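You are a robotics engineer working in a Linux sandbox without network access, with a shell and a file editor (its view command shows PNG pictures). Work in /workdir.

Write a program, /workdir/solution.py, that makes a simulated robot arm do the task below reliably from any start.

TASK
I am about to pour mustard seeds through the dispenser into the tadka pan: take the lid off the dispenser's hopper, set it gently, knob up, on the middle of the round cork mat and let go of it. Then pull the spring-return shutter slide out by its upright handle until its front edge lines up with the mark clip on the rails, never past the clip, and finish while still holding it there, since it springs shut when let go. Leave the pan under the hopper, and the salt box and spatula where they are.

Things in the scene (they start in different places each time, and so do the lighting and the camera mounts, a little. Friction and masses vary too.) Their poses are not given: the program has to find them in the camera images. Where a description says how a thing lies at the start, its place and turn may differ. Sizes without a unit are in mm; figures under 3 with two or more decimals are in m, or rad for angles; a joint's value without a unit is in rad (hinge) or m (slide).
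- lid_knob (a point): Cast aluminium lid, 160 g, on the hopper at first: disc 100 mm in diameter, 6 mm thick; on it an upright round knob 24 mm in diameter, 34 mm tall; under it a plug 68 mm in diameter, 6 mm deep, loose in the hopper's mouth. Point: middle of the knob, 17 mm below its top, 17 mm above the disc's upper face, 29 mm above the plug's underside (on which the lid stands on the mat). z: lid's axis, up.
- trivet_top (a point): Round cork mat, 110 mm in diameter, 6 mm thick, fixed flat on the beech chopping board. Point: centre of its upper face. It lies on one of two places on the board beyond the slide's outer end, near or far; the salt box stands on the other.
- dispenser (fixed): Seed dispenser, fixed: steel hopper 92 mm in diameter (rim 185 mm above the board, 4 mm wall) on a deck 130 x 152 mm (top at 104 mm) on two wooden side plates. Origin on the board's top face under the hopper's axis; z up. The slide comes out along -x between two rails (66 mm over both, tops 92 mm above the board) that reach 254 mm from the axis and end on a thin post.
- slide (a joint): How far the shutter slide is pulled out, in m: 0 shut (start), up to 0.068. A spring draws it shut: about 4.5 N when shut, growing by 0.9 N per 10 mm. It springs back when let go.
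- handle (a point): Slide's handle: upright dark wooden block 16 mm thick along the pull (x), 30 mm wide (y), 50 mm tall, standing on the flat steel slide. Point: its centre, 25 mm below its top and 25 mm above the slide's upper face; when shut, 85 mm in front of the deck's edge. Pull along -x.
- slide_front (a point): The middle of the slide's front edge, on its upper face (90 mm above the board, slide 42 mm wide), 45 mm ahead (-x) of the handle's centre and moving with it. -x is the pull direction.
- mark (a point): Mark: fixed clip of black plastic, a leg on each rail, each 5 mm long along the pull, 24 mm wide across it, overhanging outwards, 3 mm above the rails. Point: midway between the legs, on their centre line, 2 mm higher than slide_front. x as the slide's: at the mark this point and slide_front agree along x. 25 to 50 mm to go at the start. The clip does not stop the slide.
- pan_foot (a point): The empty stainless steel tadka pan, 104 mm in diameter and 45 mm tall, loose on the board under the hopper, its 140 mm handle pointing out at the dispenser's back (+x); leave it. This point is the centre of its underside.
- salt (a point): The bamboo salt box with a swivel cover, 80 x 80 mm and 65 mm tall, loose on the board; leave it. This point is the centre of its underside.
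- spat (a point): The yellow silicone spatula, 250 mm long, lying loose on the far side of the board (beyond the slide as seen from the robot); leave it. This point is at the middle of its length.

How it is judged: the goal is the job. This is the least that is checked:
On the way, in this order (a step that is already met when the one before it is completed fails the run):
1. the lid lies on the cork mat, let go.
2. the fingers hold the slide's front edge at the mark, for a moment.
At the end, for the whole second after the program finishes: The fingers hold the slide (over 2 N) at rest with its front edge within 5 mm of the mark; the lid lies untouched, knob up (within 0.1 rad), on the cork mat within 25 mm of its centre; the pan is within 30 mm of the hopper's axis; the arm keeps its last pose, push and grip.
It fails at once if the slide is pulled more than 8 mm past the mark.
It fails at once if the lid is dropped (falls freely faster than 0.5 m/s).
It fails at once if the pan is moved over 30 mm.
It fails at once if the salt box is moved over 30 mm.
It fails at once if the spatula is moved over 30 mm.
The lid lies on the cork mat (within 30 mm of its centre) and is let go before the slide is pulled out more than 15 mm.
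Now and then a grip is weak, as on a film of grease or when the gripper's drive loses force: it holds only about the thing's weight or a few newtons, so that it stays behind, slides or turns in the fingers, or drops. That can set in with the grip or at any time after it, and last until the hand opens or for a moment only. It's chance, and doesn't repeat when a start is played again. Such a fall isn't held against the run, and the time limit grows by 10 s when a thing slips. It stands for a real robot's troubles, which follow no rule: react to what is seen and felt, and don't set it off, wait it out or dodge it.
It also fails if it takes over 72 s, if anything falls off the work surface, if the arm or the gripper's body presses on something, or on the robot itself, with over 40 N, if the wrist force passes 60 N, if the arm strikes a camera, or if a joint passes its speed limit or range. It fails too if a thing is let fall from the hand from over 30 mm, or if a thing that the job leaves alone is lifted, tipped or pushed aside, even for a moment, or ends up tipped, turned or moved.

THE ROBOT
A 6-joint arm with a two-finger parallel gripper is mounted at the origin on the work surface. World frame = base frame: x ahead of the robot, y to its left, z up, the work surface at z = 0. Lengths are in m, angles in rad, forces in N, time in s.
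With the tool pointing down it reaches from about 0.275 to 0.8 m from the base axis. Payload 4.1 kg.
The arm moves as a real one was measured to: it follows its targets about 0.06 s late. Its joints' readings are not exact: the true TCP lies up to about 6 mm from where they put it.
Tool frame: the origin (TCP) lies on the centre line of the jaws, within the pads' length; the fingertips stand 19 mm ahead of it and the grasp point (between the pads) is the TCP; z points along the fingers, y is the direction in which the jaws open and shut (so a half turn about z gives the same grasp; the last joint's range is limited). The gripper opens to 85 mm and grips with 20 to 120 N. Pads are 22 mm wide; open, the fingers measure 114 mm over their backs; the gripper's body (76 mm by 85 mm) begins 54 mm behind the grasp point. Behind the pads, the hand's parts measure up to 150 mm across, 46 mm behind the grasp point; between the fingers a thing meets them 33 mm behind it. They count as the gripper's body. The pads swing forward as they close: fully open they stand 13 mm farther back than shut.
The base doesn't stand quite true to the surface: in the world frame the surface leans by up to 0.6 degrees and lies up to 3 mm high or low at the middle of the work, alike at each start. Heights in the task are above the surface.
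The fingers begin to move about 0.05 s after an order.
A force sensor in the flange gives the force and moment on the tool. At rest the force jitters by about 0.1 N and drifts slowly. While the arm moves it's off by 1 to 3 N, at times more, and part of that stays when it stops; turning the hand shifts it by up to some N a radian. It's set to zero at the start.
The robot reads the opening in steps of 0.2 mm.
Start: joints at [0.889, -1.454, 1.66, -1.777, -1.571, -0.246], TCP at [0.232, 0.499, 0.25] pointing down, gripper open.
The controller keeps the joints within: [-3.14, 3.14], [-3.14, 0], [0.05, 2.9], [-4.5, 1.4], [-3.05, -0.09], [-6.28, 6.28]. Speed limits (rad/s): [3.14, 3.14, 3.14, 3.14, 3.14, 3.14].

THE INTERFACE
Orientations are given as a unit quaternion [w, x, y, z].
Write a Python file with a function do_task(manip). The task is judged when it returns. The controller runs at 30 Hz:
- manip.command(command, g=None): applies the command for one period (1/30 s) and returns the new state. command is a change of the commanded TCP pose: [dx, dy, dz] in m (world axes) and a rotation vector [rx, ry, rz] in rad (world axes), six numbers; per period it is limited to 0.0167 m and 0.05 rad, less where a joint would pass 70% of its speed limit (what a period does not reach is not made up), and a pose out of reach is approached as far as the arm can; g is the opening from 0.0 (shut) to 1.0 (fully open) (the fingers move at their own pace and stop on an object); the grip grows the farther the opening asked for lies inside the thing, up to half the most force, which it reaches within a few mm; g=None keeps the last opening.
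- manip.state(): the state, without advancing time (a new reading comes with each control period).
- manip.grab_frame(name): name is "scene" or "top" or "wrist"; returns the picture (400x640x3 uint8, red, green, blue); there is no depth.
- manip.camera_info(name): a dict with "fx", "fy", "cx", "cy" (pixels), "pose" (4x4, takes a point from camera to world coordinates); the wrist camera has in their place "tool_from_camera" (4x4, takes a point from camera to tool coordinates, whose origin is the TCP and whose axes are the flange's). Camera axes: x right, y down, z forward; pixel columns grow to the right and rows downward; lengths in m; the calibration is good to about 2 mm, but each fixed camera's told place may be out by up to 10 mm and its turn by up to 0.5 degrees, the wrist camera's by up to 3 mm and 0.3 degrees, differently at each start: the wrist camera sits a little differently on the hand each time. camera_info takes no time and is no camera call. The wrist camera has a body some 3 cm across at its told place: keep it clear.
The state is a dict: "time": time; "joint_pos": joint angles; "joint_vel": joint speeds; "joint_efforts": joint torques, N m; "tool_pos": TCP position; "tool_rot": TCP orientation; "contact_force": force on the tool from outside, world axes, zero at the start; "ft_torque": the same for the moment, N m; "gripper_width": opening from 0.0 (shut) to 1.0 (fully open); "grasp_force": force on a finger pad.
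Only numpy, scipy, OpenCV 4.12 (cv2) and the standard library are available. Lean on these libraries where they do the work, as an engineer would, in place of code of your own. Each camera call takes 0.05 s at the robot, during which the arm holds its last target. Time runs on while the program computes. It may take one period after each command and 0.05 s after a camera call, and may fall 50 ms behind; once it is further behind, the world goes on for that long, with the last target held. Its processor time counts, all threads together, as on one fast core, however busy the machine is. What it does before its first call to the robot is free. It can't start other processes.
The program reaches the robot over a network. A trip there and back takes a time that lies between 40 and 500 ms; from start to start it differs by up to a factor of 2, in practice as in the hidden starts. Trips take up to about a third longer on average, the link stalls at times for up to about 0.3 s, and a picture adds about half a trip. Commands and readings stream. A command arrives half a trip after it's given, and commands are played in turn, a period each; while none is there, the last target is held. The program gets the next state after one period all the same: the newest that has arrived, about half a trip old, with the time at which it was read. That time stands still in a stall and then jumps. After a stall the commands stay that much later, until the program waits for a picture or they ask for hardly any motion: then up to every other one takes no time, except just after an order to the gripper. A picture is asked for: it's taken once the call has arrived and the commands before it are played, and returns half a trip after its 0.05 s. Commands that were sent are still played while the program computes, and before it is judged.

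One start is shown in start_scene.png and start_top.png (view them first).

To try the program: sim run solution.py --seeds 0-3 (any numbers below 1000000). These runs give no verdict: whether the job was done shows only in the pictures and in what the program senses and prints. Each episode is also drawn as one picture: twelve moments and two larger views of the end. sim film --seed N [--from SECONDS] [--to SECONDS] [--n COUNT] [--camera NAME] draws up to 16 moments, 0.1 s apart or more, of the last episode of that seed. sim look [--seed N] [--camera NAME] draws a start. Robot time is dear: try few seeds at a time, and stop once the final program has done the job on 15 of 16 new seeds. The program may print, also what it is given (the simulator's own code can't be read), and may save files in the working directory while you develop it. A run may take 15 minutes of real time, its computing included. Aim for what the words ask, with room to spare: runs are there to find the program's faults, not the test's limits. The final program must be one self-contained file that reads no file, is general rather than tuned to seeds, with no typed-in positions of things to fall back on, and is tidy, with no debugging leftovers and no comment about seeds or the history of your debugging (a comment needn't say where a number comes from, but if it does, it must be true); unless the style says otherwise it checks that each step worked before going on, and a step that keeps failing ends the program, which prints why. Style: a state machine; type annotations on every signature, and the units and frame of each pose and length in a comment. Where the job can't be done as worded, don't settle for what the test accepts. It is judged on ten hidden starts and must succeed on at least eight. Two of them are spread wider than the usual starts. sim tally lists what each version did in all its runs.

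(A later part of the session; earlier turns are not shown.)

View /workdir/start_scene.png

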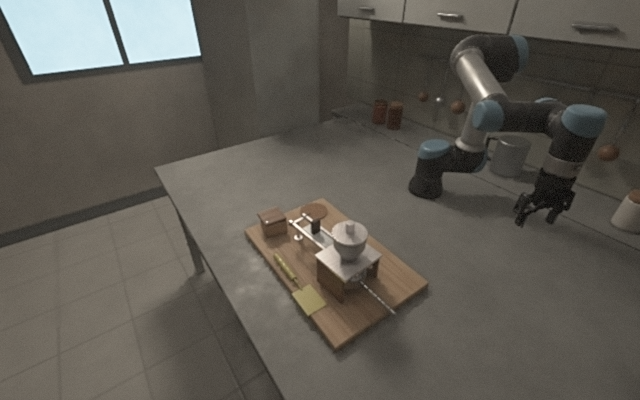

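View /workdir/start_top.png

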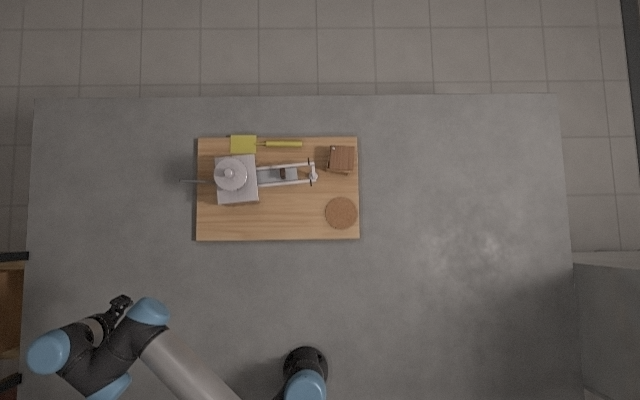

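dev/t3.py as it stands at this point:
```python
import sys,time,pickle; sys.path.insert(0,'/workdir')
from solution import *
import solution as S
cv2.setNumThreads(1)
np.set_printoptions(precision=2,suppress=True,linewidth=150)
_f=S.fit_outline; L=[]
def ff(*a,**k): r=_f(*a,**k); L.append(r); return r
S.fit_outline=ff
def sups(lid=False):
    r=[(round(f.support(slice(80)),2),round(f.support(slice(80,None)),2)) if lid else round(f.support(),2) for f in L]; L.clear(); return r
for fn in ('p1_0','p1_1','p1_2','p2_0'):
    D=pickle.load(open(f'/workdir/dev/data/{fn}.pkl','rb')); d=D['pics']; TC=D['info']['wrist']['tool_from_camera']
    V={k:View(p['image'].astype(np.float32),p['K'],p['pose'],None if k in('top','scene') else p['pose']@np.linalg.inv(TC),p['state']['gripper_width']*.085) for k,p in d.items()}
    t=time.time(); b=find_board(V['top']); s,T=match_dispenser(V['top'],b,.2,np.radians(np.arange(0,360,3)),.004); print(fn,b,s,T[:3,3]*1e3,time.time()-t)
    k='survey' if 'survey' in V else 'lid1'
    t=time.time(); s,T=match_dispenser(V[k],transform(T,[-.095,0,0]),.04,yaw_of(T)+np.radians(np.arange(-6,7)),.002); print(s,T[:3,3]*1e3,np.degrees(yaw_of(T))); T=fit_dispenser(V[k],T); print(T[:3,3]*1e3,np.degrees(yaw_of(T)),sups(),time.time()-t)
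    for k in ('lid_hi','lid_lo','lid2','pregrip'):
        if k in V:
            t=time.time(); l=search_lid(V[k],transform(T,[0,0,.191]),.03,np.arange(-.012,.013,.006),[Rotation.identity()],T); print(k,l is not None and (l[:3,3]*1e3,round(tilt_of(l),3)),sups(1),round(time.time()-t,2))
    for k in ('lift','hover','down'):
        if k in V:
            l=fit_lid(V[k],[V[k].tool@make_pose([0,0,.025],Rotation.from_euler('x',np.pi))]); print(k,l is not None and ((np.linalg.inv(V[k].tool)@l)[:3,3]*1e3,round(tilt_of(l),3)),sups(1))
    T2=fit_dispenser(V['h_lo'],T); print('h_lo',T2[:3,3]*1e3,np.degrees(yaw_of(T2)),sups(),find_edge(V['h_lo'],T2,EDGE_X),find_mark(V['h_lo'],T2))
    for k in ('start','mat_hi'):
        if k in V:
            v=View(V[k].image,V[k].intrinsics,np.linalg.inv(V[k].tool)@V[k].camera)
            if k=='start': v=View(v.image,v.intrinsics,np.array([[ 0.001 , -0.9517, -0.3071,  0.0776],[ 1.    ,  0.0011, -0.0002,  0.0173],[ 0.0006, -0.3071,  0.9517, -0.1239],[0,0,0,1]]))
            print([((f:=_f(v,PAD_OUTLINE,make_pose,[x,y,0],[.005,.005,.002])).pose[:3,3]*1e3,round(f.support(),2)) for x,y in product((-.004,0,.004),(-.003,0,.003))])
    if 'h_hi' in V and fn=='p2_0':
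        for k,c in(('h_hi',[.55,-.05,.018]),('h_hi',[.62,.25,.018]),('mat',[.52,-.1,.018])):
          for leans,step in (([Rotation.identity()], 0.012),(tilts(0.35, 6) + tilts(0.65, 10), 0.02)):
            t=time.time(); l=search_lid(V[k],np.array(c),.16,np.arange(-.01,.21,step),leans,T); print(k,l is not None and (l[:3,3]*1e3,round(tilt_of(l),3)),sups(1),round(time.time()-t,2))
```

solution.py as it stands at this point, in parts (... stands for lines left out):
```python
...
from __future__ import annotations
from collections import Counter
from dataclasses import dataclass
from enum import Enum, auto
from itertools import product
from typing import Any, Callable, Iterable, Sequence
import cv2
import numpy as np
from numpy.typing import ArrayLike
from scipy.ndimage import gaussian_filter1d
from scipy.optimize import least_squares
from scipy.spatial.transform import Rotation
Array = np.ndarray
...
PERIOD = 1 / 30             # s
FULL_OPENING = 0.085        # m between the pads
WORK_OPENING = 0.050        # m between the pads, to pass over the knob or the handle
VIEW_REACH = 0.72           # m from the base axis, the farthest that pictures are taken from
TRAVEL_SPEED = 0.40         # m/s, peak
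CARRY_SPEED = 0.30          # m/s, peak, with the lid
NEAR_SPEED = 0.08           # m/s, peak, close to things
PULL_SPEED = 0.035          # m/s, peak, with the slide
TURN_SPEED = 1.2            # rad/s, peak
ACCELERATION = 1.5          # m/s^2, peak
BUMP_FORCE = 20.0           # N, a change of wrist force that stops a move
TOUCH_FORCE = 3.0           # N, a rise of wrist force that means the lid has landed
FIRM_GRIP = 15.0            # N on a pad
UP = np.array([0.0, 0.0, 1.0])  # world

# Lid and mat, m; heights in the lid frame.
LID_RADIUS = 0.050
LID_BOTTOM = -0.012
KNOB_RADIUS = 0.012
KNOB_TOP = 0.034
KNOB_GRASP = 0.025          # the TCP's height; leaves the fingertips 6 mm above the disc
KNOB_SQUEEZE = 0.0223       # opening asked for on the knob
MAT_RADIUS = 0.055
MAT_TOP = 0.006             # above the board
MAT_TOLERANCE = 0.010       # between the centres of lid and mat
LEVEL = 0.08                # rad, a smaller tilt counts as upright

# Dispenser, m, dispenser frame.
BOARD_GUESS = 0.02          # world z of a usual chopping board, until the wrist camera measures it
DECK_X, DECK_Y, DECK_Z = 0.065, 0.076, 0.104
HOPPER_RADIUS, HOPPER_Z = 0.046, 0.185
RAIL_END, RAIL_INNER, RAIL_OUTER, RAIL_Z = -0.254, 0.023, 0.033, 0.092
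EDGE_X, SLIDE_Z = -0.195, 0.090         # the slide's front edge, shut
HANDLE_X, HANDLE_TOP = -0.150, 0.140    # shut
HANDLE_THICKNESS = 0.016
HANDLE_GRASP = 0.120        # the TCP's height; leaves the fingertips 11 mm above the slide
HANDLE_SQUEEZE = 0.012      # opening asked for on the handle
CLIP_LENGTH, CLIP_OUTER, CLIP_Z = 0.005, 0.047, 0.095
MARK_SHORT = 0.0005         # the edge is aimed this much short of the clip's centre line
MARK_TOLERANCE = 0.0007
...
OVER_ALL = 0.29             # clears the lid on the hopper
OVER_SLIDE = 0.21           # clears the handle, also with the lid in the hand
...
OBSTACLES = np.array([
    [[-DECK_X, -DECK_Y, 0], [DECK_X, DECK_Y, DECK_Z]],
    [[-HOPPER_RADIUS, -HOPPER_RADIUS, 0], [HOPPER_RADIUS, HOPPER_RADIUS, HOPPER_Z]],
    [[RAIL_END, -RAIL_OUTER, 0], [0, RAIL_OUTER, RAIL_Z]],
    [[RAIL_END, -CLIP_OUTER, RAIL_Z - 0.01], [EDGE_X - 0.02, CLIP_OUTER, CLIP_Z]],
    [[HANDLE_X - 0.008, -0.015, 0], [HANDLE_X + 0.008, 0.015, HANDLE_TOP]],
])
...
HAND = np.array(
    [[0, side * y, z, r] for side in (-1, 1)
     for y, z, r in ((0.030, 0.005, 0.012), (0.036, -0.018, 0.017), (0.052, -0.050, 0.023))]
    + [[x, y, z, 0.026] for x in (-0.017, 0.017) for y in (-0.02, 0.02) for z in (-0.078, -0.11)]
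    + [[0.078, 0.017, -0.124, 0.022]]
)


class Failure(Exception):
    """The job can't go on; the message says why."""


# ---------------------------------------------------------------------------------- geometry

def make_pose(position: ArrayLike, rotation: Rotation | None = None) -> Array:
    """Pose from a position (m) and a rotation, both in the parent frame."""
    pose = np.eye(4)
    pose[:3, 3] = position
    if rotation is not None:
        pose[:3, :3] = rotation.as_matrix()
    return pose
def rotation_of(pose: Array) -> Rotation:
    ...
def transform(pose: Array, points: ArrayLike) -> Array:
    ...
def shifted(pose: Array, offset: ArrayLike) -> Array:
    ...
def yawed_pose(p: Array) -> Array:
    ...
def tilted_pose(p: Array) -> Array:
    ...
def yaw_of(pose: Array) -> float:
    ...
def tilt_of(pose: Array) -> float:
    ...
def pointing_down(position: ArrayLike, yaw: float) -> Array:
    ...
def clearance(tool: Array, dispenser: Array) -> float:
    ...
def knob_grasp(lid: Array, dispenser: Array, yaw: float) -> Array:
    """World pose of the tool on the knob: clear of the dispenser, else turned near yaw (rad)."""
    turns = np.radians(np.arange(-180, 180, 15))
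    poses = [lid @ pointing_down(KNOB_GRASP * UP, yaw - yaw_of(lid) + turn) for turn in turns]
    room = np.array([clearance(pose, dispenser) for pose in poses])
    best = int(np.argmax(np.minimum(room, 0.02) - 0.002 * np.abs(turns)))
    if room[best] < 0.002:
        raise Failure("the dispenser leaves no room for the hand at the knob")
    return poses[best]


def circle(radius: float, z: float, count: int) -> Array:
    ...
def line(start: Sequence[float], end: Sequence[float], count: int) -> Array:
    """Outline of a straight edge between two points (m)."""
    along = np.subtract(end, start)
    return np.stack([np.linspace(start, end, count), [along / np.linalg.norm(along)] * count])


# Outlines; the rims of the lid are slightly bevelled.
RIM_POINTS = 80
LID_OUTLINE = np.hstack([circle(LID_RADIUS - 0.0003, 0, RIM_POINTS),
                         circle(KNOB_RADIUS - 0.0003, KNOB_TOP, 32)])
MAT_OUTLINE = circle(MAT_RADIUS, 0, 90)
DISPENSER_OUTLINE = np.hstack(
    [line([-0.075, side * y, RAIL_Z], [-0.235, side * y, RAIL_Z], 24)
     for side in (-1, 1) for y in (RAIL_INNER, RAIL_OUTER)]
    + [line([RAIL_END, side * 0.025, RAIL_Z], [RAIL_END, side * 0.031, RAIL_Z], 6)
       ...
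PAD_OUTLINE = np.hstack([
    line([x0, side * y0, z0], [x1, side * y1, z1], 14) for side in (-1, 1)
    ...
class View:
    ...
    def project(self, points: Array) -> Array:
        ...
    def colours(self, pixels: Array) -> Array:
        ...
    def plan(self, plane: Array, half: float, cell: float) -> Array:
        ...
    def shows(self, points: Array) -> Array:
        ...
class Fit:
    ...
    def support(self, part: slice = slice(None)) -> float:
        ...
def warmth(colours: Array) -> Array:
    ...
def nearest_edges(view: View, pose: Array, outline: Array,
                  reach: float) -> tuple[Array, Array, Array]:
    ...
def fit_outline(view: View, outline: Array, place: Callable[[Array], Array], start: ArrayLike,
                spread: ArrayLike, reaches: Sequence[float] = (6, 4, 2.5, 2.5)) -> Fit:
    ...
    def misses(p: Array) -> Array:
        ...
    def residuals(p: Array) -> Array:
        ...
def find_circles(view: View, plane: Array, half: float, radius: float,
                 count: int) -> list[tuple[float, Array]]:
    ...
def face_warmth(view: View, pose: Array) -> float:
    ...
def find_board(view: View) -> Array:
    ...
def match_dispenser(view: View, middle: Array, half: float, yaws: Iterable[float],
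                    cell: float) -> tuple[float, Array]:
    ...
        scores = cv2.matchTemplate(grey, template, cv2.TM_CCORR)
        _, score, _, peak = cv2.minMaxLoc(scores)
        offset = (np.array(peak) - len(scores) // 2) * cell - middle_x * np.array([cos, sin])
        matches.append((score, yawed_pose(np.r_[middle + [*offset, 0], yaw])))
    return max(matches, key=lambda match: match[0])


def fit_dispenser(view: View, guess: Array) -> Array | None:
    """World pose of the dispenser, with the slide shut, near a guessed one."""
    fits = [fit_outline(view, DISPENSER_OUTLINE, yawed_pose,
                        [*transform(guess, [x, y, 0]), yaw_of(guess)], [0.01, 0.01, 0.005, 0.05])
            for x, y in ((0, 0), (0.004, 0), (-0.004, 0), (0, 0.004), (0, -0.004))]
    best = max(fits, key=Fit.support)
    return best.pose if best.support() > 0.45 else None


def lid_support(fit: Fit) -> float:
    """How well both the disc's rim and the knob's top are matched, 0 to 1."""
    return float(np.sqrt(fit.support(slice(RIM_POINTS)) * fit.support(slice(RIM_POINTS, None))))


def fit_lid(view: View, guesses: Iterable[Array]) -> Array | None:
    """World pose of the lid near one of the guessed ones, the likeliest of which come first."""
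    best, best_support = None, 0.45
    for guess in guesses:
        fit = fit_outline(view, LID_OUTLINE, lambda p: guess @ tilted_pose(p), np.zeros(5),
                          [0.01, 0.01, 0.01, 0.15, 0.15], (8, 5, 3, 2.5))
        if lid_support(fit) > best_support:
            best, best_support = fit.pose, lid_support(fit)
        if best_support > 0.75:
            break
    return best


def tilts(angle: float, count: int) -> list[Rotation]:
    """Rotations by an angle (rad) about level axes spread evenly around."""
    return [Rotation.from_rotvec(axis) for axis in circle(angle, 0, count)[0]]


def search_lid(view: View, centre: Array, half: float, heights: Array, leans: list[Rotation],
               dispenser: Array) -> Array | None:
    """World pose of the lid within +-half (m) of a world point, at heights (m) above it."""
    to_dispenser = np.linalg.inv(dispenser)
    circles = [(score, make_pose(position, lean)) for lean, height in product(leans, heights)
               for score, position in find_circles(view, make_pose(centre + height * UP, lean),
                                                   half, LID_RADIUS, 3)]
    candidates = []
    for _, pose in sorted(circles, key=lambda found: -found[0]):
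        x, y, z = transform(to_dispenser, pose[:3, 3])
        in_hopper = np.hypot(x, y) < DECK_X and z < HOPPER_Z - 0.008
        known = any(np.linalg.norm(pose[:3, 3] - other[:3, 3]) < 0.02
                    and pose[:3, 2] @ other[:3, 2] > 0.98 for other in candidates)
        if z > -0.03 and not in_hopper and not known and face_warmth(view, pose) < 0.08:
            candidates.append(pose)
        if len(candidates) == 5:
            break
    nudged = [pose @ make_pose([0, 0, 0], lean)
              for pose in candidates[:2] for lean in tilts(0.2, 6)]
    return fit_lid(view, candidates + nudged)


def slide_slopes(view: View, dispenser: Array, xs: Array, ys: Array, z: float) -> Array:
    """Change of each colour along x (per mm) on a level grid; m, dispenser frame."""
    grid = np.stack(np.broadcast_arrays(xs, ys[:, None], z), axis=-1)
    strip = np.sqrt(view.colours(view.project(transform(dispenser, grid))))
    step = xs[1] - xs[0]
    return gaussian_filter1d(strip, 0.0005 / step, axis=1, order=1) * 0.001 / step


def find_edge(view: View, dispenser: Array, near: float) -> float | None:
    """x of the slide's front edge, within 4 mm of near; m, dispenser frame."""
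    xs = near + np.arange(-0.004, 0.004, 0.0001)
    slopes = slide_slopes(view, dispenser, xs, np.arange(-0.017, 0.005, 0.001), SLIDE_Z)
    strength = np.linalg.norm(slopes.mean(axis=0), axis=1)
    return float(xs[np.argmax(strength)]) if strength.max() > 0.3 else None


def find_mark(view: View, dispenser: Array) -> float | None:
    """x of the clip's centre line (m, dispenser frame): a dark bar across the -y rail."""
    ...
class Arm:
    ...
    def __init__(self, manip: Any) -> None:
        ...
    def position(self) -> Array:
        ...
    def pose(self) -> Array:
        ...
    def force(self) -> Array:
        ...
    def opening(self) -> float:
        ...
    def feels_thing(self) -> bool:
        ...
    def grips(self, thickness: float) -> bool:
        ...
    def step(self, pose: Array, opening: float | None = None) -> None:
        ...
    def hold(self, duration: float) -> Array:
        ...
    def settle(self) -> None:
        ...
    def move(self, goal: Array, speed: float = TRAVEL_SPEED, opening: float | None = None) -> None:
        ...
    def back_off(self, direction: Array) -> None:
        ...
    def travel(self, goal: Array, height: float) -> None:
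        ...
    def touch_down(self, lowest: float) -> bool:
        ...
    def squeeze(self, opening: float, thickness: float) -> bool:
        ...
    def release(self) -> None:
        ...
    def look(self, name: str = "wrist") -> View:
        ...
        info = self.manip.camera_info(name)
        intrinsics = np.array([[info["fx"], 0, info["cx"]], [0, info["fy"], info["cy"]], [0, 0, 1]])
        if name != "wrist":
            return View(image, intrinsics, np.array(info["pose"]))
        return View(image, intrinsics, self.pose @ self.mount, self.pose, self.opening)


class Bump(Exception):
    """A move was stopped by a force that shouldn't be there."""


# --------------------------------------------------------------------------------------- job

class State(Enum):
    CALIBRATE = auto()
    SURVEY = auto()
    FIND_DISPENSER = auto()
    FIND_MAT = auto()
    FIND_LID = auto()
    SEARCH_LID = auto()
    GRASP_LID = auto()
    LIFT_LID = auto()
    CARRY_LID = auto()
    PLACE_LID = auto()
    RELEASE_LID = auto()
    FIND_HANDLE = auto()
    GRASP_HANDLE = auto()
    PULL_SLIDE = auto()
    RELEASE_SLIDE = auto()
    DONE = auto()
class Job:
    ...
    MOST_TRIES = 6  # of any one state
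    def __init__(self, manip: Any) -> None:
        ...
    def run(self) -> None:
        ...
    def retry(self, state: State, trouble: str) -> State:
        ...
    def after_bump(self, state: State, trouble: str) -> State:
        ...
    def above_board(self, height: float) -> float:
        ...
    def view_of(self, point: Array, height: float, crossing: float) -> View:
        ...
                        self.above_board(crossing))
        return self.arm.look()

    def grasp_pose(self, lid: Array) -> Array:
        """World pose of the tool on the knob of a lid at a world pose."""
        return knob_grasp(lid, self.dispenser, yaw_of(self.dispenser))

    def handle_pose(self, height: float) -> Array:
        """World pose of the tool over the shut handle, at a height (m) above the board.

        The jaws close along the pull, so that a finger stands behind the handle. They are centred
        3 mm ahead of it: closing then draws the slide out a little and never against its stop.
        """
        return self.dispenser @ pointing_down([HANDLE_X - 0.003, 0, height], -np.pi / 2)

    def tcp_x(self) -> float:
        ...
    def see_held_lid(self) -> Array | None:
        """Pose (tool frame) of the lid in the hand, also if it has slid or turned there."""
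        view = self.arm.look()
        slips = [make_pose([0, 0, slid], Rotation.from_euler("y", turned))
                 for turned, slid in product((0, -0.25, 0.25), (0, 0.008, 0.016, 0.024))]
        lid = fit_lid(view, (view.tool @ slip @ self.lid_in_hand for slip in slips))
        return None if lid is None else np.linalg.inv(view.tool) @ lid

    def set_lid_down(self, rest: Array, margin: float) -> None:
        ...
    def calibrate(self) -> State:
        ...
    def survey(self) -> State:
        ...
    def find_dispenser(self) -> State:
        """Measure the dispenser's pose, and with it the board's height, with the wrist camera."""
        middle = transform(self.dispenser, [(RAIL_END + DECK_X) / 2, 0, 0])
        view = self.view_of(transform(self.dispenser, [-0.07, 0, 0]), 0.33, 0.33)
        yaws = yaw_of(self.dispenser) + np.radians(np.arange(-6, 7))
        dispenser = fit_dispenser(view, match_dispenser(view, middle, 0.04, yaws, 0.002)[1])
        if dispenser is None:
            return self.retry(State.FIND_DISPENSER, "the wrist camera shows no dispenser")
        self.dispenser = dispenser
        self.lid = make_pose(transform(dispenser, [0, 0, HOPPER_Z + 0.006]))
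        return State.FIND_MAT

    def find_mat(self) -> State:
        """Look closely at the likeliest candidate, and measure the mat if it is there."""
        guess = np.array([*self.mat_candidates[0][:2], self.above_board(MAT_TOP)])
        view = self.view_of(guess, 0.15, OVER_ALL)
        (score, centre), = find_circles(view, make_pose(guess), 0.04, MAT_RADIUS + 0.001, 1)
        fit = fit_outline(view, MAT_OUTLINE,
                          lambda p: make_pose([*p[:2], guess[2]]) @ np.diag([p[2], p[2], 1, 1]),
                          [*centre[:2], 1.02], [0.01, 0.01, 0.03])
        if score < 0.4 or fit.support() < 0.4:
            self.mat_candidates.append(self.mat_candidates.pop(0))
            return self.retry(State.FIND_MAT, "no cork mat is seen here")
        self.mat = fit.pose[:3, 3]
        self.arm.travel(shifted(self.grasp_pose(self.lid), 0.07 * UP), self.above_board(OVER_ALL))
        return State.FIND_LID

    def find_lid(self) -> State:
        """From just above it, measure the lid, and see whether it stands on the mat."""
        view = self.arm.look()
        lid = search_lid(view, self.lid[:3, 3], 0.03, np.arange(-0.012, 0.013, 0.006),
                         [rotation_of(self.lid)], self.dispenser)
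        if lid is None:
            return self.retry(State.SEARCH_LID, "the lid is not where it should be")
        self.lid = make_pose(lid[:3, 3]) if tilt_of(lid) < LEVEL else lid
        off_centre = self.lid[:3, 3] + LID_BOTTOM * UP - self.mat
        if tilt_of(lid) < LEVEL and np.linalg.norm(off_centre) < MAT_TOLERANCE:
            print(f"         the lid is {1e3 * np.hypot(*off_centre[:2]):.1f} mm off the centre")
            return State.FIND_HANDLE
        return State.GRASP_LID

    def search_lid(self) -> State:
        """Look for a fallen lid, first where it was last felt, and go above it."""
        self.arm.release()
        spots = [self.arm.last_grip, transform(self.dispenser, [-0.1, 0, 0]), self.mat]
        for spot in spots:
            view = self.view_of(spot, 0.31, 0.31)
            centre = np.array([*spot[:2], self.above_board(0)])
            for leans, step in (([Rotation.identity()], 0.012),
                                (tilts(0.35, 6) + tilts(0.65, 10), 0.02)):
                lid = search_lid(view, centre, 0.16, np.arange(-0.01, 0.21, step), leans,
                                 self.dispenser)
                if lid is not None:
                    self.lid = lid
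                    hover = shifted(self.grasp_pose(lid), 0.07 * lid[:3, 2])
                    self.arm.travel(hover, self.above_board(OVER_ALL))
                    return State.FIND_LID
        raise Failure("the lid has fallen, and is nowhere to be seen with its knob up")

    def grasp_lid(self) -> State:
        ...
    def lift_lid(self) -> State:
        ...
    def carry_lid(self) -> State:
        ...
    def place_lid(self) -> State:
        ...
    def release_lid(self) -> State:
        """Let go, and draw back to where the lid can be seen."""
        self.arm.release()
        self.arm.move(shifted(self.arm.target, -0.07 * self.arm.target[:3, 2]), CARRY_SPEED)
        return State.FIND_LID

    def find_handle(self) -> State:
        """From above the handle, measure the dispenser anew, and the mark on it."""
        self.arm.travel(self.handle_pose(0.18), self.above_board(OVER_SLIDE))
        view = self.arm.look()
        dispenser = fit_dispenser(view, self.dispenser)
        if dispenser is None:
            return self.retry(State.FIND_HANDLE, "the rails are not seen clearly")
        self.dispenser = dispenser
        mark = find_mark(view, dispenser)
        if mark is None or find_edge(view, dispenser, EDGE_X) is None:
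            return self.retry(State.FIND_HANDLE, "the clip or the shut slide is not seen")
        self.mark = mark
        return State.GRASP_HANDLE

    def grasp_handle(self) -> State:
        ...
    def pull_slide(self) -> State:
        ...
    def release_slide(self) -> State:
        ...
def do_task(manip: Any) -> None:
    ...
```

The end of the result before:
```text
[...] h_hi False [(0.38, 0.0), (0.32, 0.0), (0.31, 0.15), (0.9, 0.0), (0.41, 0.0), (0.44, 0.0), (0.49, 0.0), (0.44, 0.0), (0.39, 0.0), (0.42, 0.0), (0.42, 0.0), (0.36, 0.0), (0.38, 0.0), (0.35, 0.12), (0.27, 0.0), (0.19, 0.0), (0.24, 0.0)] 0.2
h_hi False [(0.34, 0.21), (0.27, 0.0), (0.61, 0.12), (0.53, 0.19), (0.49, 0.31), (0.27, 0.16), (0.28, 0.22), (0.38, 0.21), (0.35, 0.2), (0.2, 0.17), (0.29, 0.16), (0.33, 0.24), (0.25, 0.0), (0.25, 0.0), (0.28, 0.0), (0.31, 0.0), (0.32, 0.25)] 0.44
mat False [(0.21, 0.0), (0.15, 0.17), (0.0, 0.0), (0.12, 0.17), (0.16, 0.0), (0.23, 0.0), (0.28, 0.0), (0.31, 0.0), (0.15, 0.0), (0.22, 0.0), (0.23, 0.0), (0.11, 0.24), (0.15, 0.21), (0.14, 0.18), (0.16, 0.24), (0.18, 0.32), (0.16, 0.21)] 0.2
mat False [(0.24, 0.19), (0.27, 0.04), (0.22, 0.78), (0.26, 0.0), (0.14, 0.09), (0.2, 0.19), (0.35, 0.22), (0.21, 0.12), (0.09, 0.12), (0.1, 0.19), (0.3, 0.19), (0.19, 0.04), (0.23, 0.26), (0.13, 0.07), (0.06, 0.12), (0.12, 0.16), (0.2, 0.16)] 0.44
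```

```bash
cd /workdir; cat > dev/t4.py <<'E'
import sys,time,pickle; sys.path.insert(0,'/workdir')
from solution import *
out=[]
for fn,k,c in (('p1_0','lid_lo',[535.9,259.1,212.5]),('p1_1','lid_lo',[560.8,146.3,213.6]),('p1_2','lid_lo',[623.7,244.8,212.4]),('p2_0','lid2',[623.8,248.5,208.9]),('p2_0','pregrip',[623.8,248.5,208.9]),('p2_0','placed',[521.5,-108,37.7])):
    D=pickle.load(open(f'/workdir/dev/data/{fn}.pkl','rb')); p=D['pics'][k]
    v=View(p['image'].astype(np.float32),p['K'],p['pose'])
    f=fit_outline(v,LID_OUTLINE[:,:80],make_pose,np.array(c)/1e3,[.01]*3); print(f.pose[:3,3]*1e3,f.support())
    ctr=np.int32(v.project(transform(f.pose,[0,0,.025]))); F=8
    im=cv2.resize(p['image'][ctr[1]-40:ctr[1]+40,ctr[0]-38:ctr[0]+38,::-1],None,fx=F,fy=F,interpolation=cv2.INTER_CUBIC)
    for o in (circle(.012,.034,32),circle(.012,0,32)):
      for q in v.project(transform(f.pose,o[0])): cv2.circle(im,np.int32((q-ctr+[38.5,40.5])*F),2,(0,0,255),-1)
    out.append(im)
cv2.imwrite('/workdir/dev/z.png',np.vstack([np.hstack(out[:3]),np.hstack(out[3:])]))
E
python3 dev/t4.py
```

View /workdir/dev/z.png

```text
[536.00158897 259.20669603 213.34695695] 0.875
[560.84538565 146.4225885  214.48008588] 0.8875
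[623.85964907 244.86338967 212.65645746] 0.875
[624.08903361 248.60949427 209.08184467] 0.8125
[624.53332054 248.78016455 209.86336789] 0.6125
[ 521.54677367 -107.9413654    37.83592525] 0.95
```

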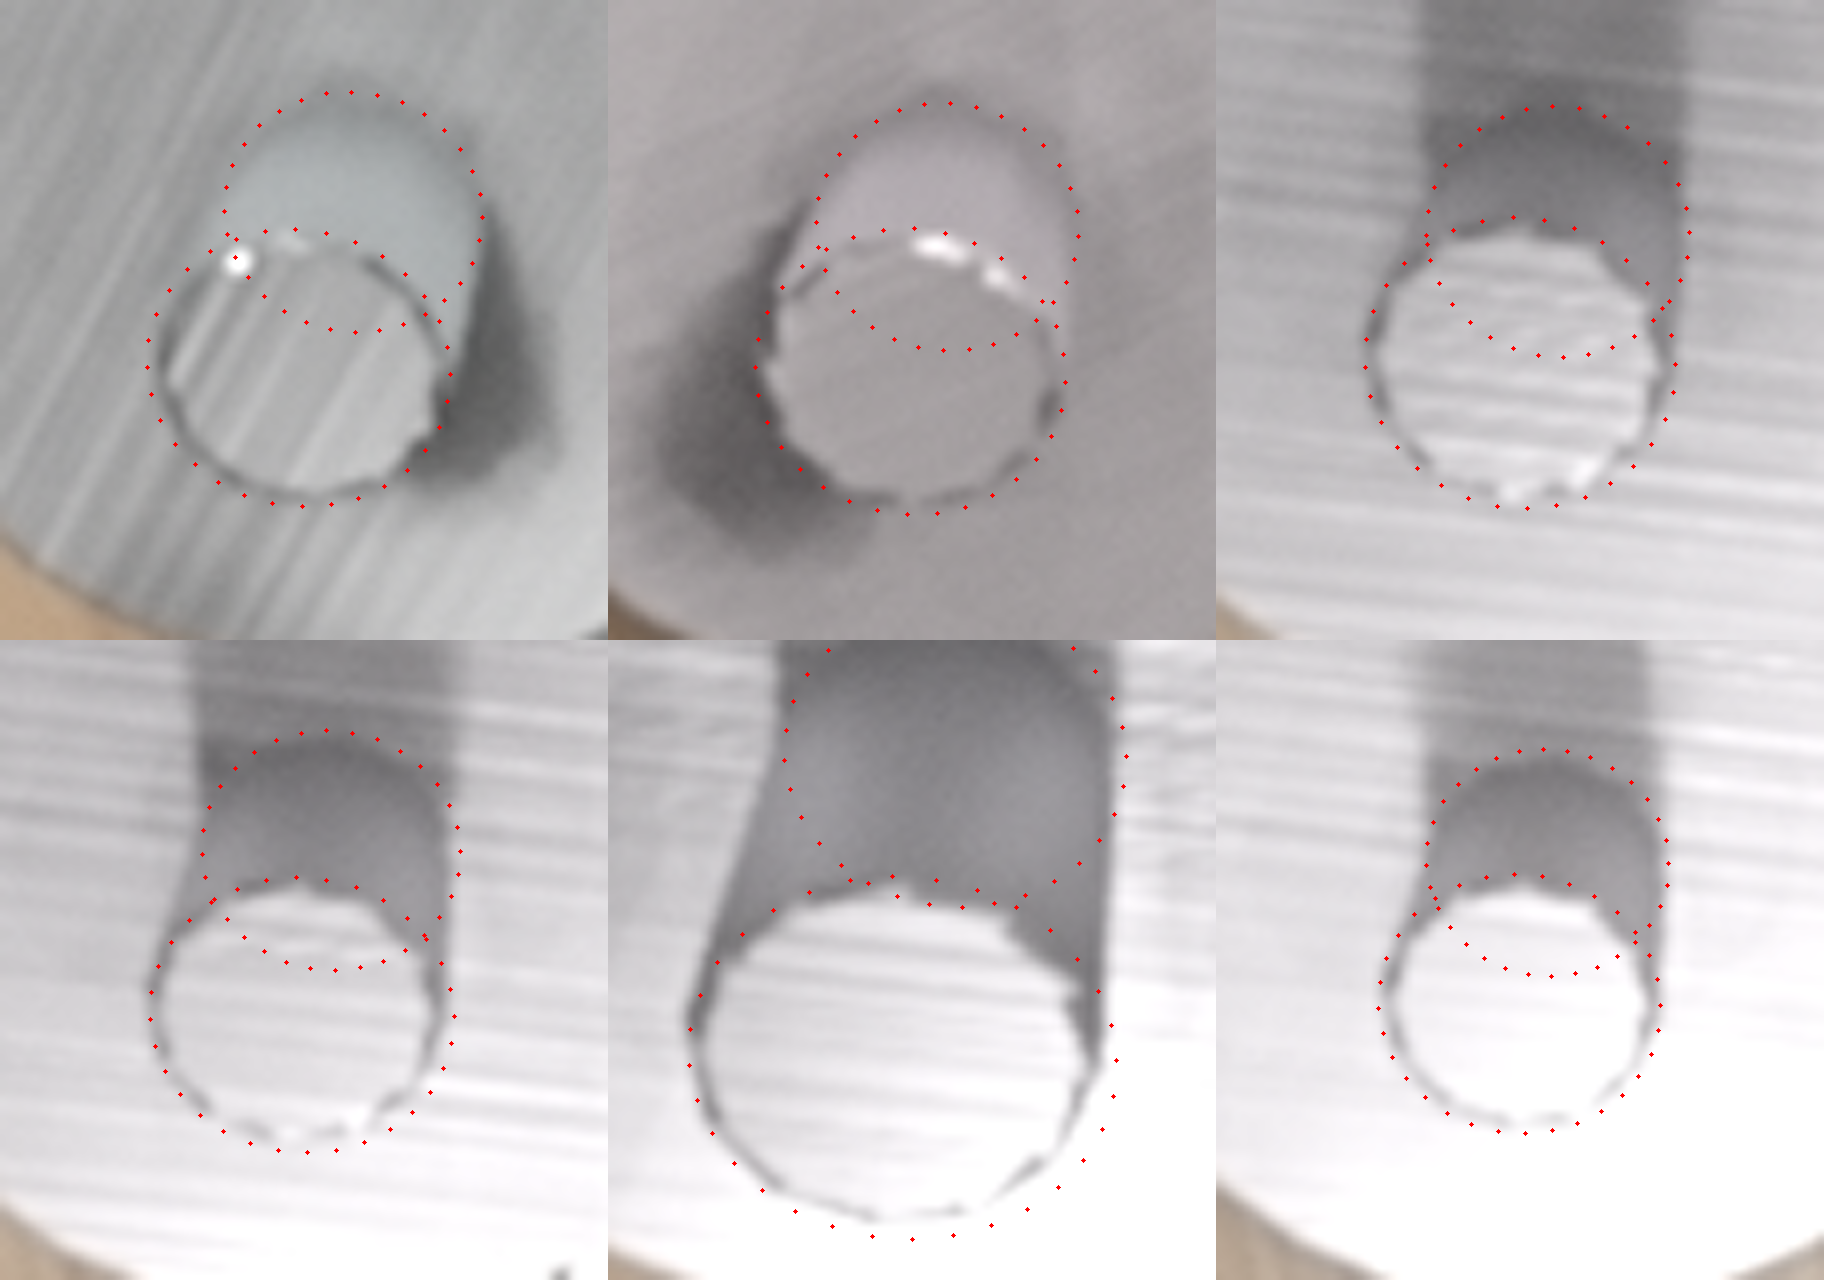

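```bash
cd /workdir; python3 - <<'E'
s=open('solution.py').read()
def rep(a,b):
    global s
    assert s.count(a)==1,(s.count(a),a)
    s=s.replace(a,b)
rep('''circle(KNOB_RADIUS - 0.0003, KNOB_TOP, 32)''','''circle(KNOB_RADIUS - 0.0011, KNOB_TOP, 32)''')
rep('''class Bump(Exception):
    """A move was stopped by a force that shouldn't be there."""


''','')
rep('''    """The job can't go on; the message says why."""
''','''    """The job can't go on; the message says why."""


class Bump(Exception):
    """A move was stopped by a force that shouldn't be there."""
''')
a=s.index('def lid_support'); b=s.index('def slide_slopes')
s=s[:a]+'''def lid_support(fit: Fit) -> float:
    """How well both the disc's rim and the knob's top are matched, 0 to 1."""
    return fit.support(slice(RIM_POINTS)) ** 0.67 * fit.support(slice(RIM_POINTS, None)) ** 0.33


def fit_lid(view: View, guesses: Sequence[Array]) -> Array | None:
    """World pose of the lid near one of the guessed ones, the likeliest of which come first.

    The first guess keeps its tilt unless another tilt fits clearly better.
    """
    def refine(guess: Array, tilt: float) -> Fit:
        return fit_outline(view, LID_OUTLINE, lambda p: guess @ tilted_pose(p), np.zeros(5),
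                           [0.01, 0.01, 0.01, tilt, tilt], (8, 5, 3, 2.5))

    if not guesses:
        return None
    best = refine(guesses[0], 1e-4)
    to_beat = lid_support(best) + 0.08
    for guess in guesses:
        if to_beat > 0.82:
            break
        fit = refine(guess, 0.15)
        if lid_support(fit) > to_beat:
            best, to_beat = fit, lid_support(fit)
    return best.pose if lid_support(best) > 0.5 else None


def tilts(angle: float, count: int) -> list[Rotation]:
    """Rotations by an angle (rad) about level axes spread evenly around."""
    return [Rotation.from_rotvec(axis) for axis in circle(angle, 0, count)[0]]


ANY_LEAN = [Rotation.identity(), *tilts(0.35, 6), *tilts(0.65, 10)]  # of a fallen lid, world


def search_lid(view: View, centre: Array, half: float, heights: Array, leans: list[Rotation],
               dispenser: Array) -> Array | None:
    """World pose of the lid within +-half (m) of a world point, at heights (m) above it."""
    to_dispenser = np.linalg.inv(dispenser)
    circles = [(score, make_pose(position, lean)) for lean, height in product(leans, heights)
               for score, position in find_circles(view, make_pose(centre + height * UP, lean),
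                                                   half, LID_RADIUS, 3)]
    candidates: list[Array] = []
    for _, pose in sorted(circles, key=lambda found: -found[0]):
        x, y, z = transform(to_dispenser, pose[:3, 3])
        in_hopper = np.hypot(x, y) < DECK_X and z < HOPPER_Z - 0.008
        known = any(np.linalg.norm(pose[:3, 3] - other[:3, 3]) < 0.02
                    and pose[:3, 2] @ other[:3, 2] > 0.98 for other in candidates)
        if z > -0.03 and not in_hopper and not known and face_warmth(view, pose) < 0.08:
            candidates.append(pose)
        if len(candidates) > min(len(leans), 7):
            break
    nudged = [pose @ make_pose([0, 0, 0], lean)
              for pose in candidates[:3] for lean in tilts(0.2, 6)]
    return fit_lid(view, candidates + nudged)


'''+s[b:]
rep('''        lid = search_lid(view, self.lid[:3, 3], 0.03, np.arange(-0.012, 0.013, 0.006),
                         [rotation_of(self.lid)], self.dispenser)
        if lid is None:
            return self.retry(State.SEARCH_LID, "the lid is not where it should be")
        self.lid = make_pose(lid[:3, 3]) if tilt_of(lid) < LEVEL else lid
''','''        for leans in ([rotation_of(self.lid)], ANY_LEAN):
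            lid = search_lid(view, self.lid[:3, 3], 0.03, np.arange(-0.012, 0.013, 0.006), leans,
                             self.dispenser)
            if lid is not None:
                break
        else:
            return self.retry(State.SEARCH_LID, "the lid is not where it should be")
        self.lid = make_pose(lid[:3, 3]) if tilt_of(lid) < LEVEL else lid
        off_seat = lid[:3, 3] - transform(self.dispenser, LID_SEAT * UP)
        if tilt_of(lid) < LEVEL and np.linalg.norm(off_seat) < 0.015:
            # Seen this close, the seated lid is the best measure of the board's height.
            self.dispenser = shifted(self.dispenser, off_seat[2] * UP)
            self.mat[2] = self.above_board(MAT_TOP)
''')
rep('''make_pose(transform(dispenser, [0, 0, HOPPER_Z + 0.006]))''','''make_pose(transform(dispenser, LID_SEAT * UP))''')
rep('''HOPPER_RADIUS, HOPPER_Z = 0.046, 0.185
''','''HOPPER_RADIUS, HOPPER_Z = 0.046, 0.185
LID_SEAT = 0.191            # height of the lid's frame on the hopper
''')
rep('''            for leans, step in (([Rotation.identity()], 0.012),
                                (tilts(0.35, 6) + tilts(0.65, 10), 0.02)):
                lid = search_lid(view, centre, 0.16, np.arange(-0.01, 0.21, step), leans,
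                                 self.dispenser)
                if lid is not None:
                    self.lid = lid
                    hover = shifted(self.grasp_pose(lid), 0.07 * lid[:3, 2])
                    self.arm.travel(hover, self.above_board(OVER_ALL))
                    return State.FIND_LID
''','''            lid = search_lid(view, centre, 0.16, np.arange(-0.01, 0.21, 0.014), ANY_LEAN,
                             self.dispenser)
            if lid is not None:
                self.lid = make_pose(lid[:3, 3]) if tilt_of(lid) < LEVEL else lid
                self.go_above_lid()
                return State.FIND_LID
''')
rep('''        self.arm.travel(shifted(self.grasp_pose(self.lid), 0.07 * UP), self.above_board(OVER_ALL))
''','''        self.go_above_lid()
''')
rep('''    def handle_pose(''','''    def go_above_lid(self) -> None:
        hover = shifted(self.grasp_pose(self.lid), STAND_OFF * self.lid[:3, 2])
        self.arm.travel(hover, self.above_board(OVER_ALL))

    def handle_pose(''')
rep('''-0.07 * self.arm.target[:3, 2]), CARRY_SPEED)''','''-STAND_OFF * self.arm.target[:3, 2]), CARRY_SPEED)''')
rep('''KNOB_SQUEEZE =''','''STAND_OFF = 0.070           # the lid is looked at from this far behind the grasp
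KNOB_SQUEEZE =''')
rep('''    room = np.array([clearance(pose, dispenser) for pose in poses])
''','''    back = STAND_OFF * lid[:3, 2]
    way_in = [0 * back, back / 2, back, 0.05 * UP, back + 0.05 * UP, back + 0.1 * UP]  # m, world
    room = np.array([min(clearance(shifted(pose, offset), dispenser) for offset in way_in)
                     for pose in poses])
''')
rep('''def fit_dispenser(view: View, guess: Array) -> Array | None:
    """World pose of the dispenser, with the slide shut, near a guessed one."""
    fits = [fit_outline(view, DISPENSER_OUTLINE, yawed_pose,
                        [*transform(guess, [x, y, 0]), yaw_of(guess)], [0.01, 0.01, 0.005, 0.05])
''','''def fit_dispenser(view: View, guess: Array, height_spread: float) -> Array | None:
    """World pose of the dispenser, the slide shut, near a guessed one; height_spread in m."""
    fits = [fit_outline(view, DISPENSER_OUTLINE, yawed_pose,
                        [*transform(guess, [x, y, 0]), yaw_of(guess)],
                        [0.01, 0.01, height_spread, 0.05])
''')
rep('''        dispenser = fit_dispenser(view, match_dispenser(view, middle, 0.04, yaws, 0.002)[1])
''','''        _, guess = match_dispenser(view, middle, 0.04, yaws, 0.002)
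        dispenser = fit_dispenser(view, guess, 0.003)
''')
rep('''        dispenser = fit_dispenser(view, self.dispenser)
        if dispenser is None:
            return self.retry(State.FIND_HANDLE, "the rails are not seen clearly")
        self.dispenser = dispenser
        mark = find_mark(view, dispenser)
        if mark is None or find_edge(view, dispenser, EDGE_X) is None:
            return self.retry(State.FIND_HANDLE, "the clip or the shut slide is not seen")
        self.mark = mark
''','''        dispenser = fit_dispenser(view, self.dispenser, 0.0002)
        if dispenser is None:
            return self.retry(State.FIND_HANDLE, "the rails are not seen clearly")
        mark, edge = find_mark(view, dispenser), find_edge(view, dispenser, EDGE_X)
        if mark is None or edge is None:
            return self.retry(State.FIND_HANDLE, "the clip or the shut slide is not seen")
        # Along the pull, the slide's own edge places the handle best.
        self.dispenser = dispenser @ make_pose([edge - EDGE_X, 0, 0])
        self.mark = mark - (edge - EDGE_X)
''')
rep('''lid = fit_lid(view, (view.tool @ slip @ self.lid_in_hand for slip in slips))''','''lid = fit_lid(view, [view.tool @ slip @ self.lid_in_hand for slip in slips])''')
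rep('''        self.mat = fit.pose[:3, 3]
''','''        self.mat = fit.pose[:3, 3].copy()
''')
open('solution.py','w').write(s)
E
sed -i 's/fit_dispenser(V\[k\],T)/fit_dispenser(V[k],T,.003)/; s/fit_dispenser(V\[.h_lo.\],T)/fit_dispenser(V["h_lo"],T,.0002)/' dev/t3.py; python3 dev/t3.py | grep -v '^\[(array' | cut -c1-220
cat > dev/go.sh <<'E'
cd /workdir; cat solution.py dev/hook.py $2 > dev/run.py; sim run dev/run.py --seeds $1
E
bash dev/go.sh 0-2
```

```text
p1_0 [0.56 0.09 0.02] 1.0582424402236938 [545.06 254.37  20.  ] 0.05738425254821777
1.0566349029541016 [535.78 259.04  20.  ] 71.00000000000001
[535.97 262.    24.13] 70.97956995315602 [0.84, 0.84, 0.84, 0.84, 0.84] 0.11626863479614258
lid_hi (array([536.78, 259.13, 211.87]), 0.0) [(0.9, 0.78)] 0.02
lid_lo (array([536.03, 259.28, 213.24]), 0.0) [(0.9, 0.72)] 0.02
h_lo [530.73 262.21  25.35] 71.64223415073162 [0.8, 0.8, 0.68, 0.8, 0.5] -0.19460000000000002 -0.22270000000000317
p1_1 [0.58 0.02 0.02] 1.383954405784607 [562.87 138.22  20.  ] 0.05439949035644531
1.1604797840118408 [559.61 141.49  20.  ] 95.0
[558.82 144.73  23.72] 95.36878729326233 [0.93, 0.93, 0.93, 0.93, 0.93] 0.10181546211242676
lid_hi (array([560.26, 146.63, 214.19]), 0.0) [(0.79, 0.72)] 0.02
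lid_lo (array([560.52, 146.82, 214.44]), 0.0) [(0.9, 0.78)] 0.02
h_lo [555.49 146.24  25.59] 95.66642552442445 [0.72, 0.8, 0.66, 0.66, 0.57] -0.195 -0.23380000000000195
p1_2 [0.61 0.09 0.02] 1.4116473197937012 [622.04 232.87  20.  ] 0.05535387992858887
1.0188891887664795 [620.7  241.01  20.  ] 80.0
[620.7  243.72  24.75] 80.48812750955356 [0.9, 0.91, 0.9, 0.87, 0.9] 0.10484075546264648
lid_hi (array([623.51, 244.71, 212.57]), 0.0) [(0.78, 0.78)] 0.02
lid_lo (array([623.73, 244.8 , 212.28]), 0.0) [(0.89, 0.81)] 0.02
h_lo [617.62 247.19  24.18] 80.57984063066546 [0.88, 0.89, 0.68, 0.89, 0.54] -0.19330000000000003 -0.24350000000000088
p2_0 [0.61 0.09 0.02] 1.4116473197937012 [622.04 232.87  20.  ] 0.05524253845214844
0.8286842703819275 [620.7  243.01  20.  ] 80.0
[620.25 247.36  14.03] 80.68222781586974 [0.84, 0.84, 0.84, 0.8, 0.78] 0.10030627250671387
lid2 (array([623.95, 248.49, 209.02]), 0.0) [(0.84, 0.75)] 0.02
pregrip (array([624.32, 248.84, 209.96]), 0.008) [(0.31, 0.5), (0.27, 0.25), (0.65, 0.88), (0.64, 0.0), (0.29, 0.0), (0.5, 0.21), (0.3, 0.4), (0.31, 0.5), (0.35, 0.0), (0.69, 0.62), (0.67, 0.91), (0.47, 0.16), (0.51, 0.6
lift (array([-0.46, -0.4 , 25.38]), 0.0) [(0.66, 0.78), (0.64, 0.91)]
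hover (array([-1.17, -1.01, 26.65]), 0.0) [(0.85, 0.91)]
down (array([-0.46, -1.04, 25.85]), 0.002) [(0.77, 0.91)]
h_lo [621.1  247.53  19.97] 80.8342923622012 [0.84, 0.62, 0.75, 0.75, 0.73] -0.1935 -0.24350000000000088
h_hi (array([ 524.66, -109.44,   38.99]), 0.0) [(1.0, 1.0)] 0.05
h_hi (array([ 524.32, -109.78,   38.2 ]), 0.009) [(0.7, 0.06), (0.59, 0.5), (0.76, 0.28), (0.76, 0.62), (0.78, 0.19), (0.69, 0.19), (0.57, 0.5), (0.82, 0.16), (1.0, 1.0)] 0.45
h_hi False [(0.4, 0.0), (0.38, 0.0), (0.35, 0.0), (0.44, 0.0), (0.49, 0.0), (0.44, 0.0), (0.39, 0.0), (0.42, 0.0), (0.42, 0.0), (0.33, 0.0), (0.4, 0.0), (0.32, 0.16), (0.27, 0.0), (0.19, 0.0), (0.24, 0.0)] 0.23
h_hi (array([606.4 , 315.62,  80.5 ]), 0.924) [(0.27, 0.09), (0.3, 0.16), (0.24, 0.0), (0.57, 0.06), (0.47, 0.25), (0.47, 0.28), (0.32, 0.17), (0.19, 0.16), (0.42, 0.0), (0.24, 0.16), (0.33, 0.25), (0.41, 0.21), (0.41, 0
mat False [(0.2, 0.0), (0.28, 0.0), (0.15, 0.21), (0.23, 0.0), (0.3, 0.0), (0.31, 0.0), (0.15, 0.0), (0.21, 0.0), (0.23, 0.0), (0.12, 0.31), (0.15, 0.25), (0.18, 0.2), (0.16, 0.24), (0.09, 0.06), (0.13, 0.22)] 0.24
mat False [(0.27, 0.03), (0.22, 0.22), (0.19, 0.12), (0.25, 0.29), (0.26, 0.0), (0.17, 0.06), (0.2, 0.0), (0.26, 0.26), (0.23, 0.03), (0.21, 0.16), (0.22, 0.16), (0.27, 0.12), (0.09, 0.25), (0.25, 0.0), (0.19, 0.12), (0.
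seed 0: ran (37.93 s, 0.64 s of it while the program computed)
  peaks (forces smoothed over 0.04 s; joint_speed as a share of its limit): {'wrist_N': 12.77, 'joint_speed': 0.45}
  printed:
      0.0 s  CALIBRATE
      0.4 s  SURVEY
      0.9 s  FIND_DISPENSER
      5.0 s  FIND_MAT
     10.7 s  FIND_LID
     11.1 s  GRASP_LID
     12.9 s  LIFT_LID
             the grip is weak; the lid slid 6 mm
     15.5 s  RELEASE_LID
     16.4 s  FIND_LID
     16.8 s  GRASP_LID
     18.7 s  LIFT_LID
     19.6 s  CARRY_LID
     23.0 s  PLACE_LID
     25.6 s  RELEASE_LID
     26.5 s  FIND_LID
             the lid is 1.2 mm off the centre
     27.2 s  FIND_HANDLE
     31.2 s  GRASP_HANDLE
     33.8 s  PULL_SLIDE
             the edge is held 0.4 mm short of the clip's middle
    saved 1
seed 1: ran (62.82 s, 0.47 s of it while the program computed)
  peaks (forces smoothed over 0.04 s; joint_speed as a share of its limit): {'wrist_N': 34.71, 'joint_speed': 0.51}
  printed:
      0.0 s  CALIBRATE
      0.3 s  SURVEY
      0.8 s  FIND_DISPENSER
      4.8 s  FIND_MAT
     10.4 s  FIND_LID
     10.8 s  GRASP_LID
     12.6 s  LIFT_LID
     13.5 s  CARRY_LID
     17.0 s  PLACE_LID
             no landing was felt, but the lid can't be any lower
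     50.0 s  RELEASE_LID
     50.9 s  FIND_LID
             the lid is 1.7 mm off the centre
     51.3 s  FIND_HANDLE
     55.3 s  GRASP_HANDLE
     57.7 s  PULL_SLIDE
             the edge is held 0.6 mm short of the clip's middle
    saved 2
seed 2: ran (34.71 s, 0.67 s of it while the program computed)
  peaks (forces smoothed over 0.04 s; joint_speed as a share of its limit): {'wrist_N': 19.09, 'joint_speed': 0.5}
  printed:
      0.0 s  CALIBRATE
      0.5 s  SURVEY
      1.1 s  FIND_DISPENSER
      5.0 s  FIND_MAT
     10.7 s  FIND_LID
     11.2 s  GRASP_LID
     13.1 s  LIFT_LID
     14.0 s  CARRY_LID
     17.6 s  PLACE_LID
     21.4 s  RELEASE_LID
     22.4 s  FIND_LID
             the lid is 0.7 mm off the centre
     22.9 s  FIND_HANDLE
     26.9 s  GRASP_HANDLE
     29.5 s  PULL_SLIDE
             the edge is held 0.5 mm short of the clip's middle
    saved 0
seed 0 drawn, picture: /workdir/pics/film_8_0.png
seed 1 drawn, picture: /workdir/pics/film_8_1.png
seed 2 drawn, picture: /workdir/pics/film_8_2.png
3 run
```

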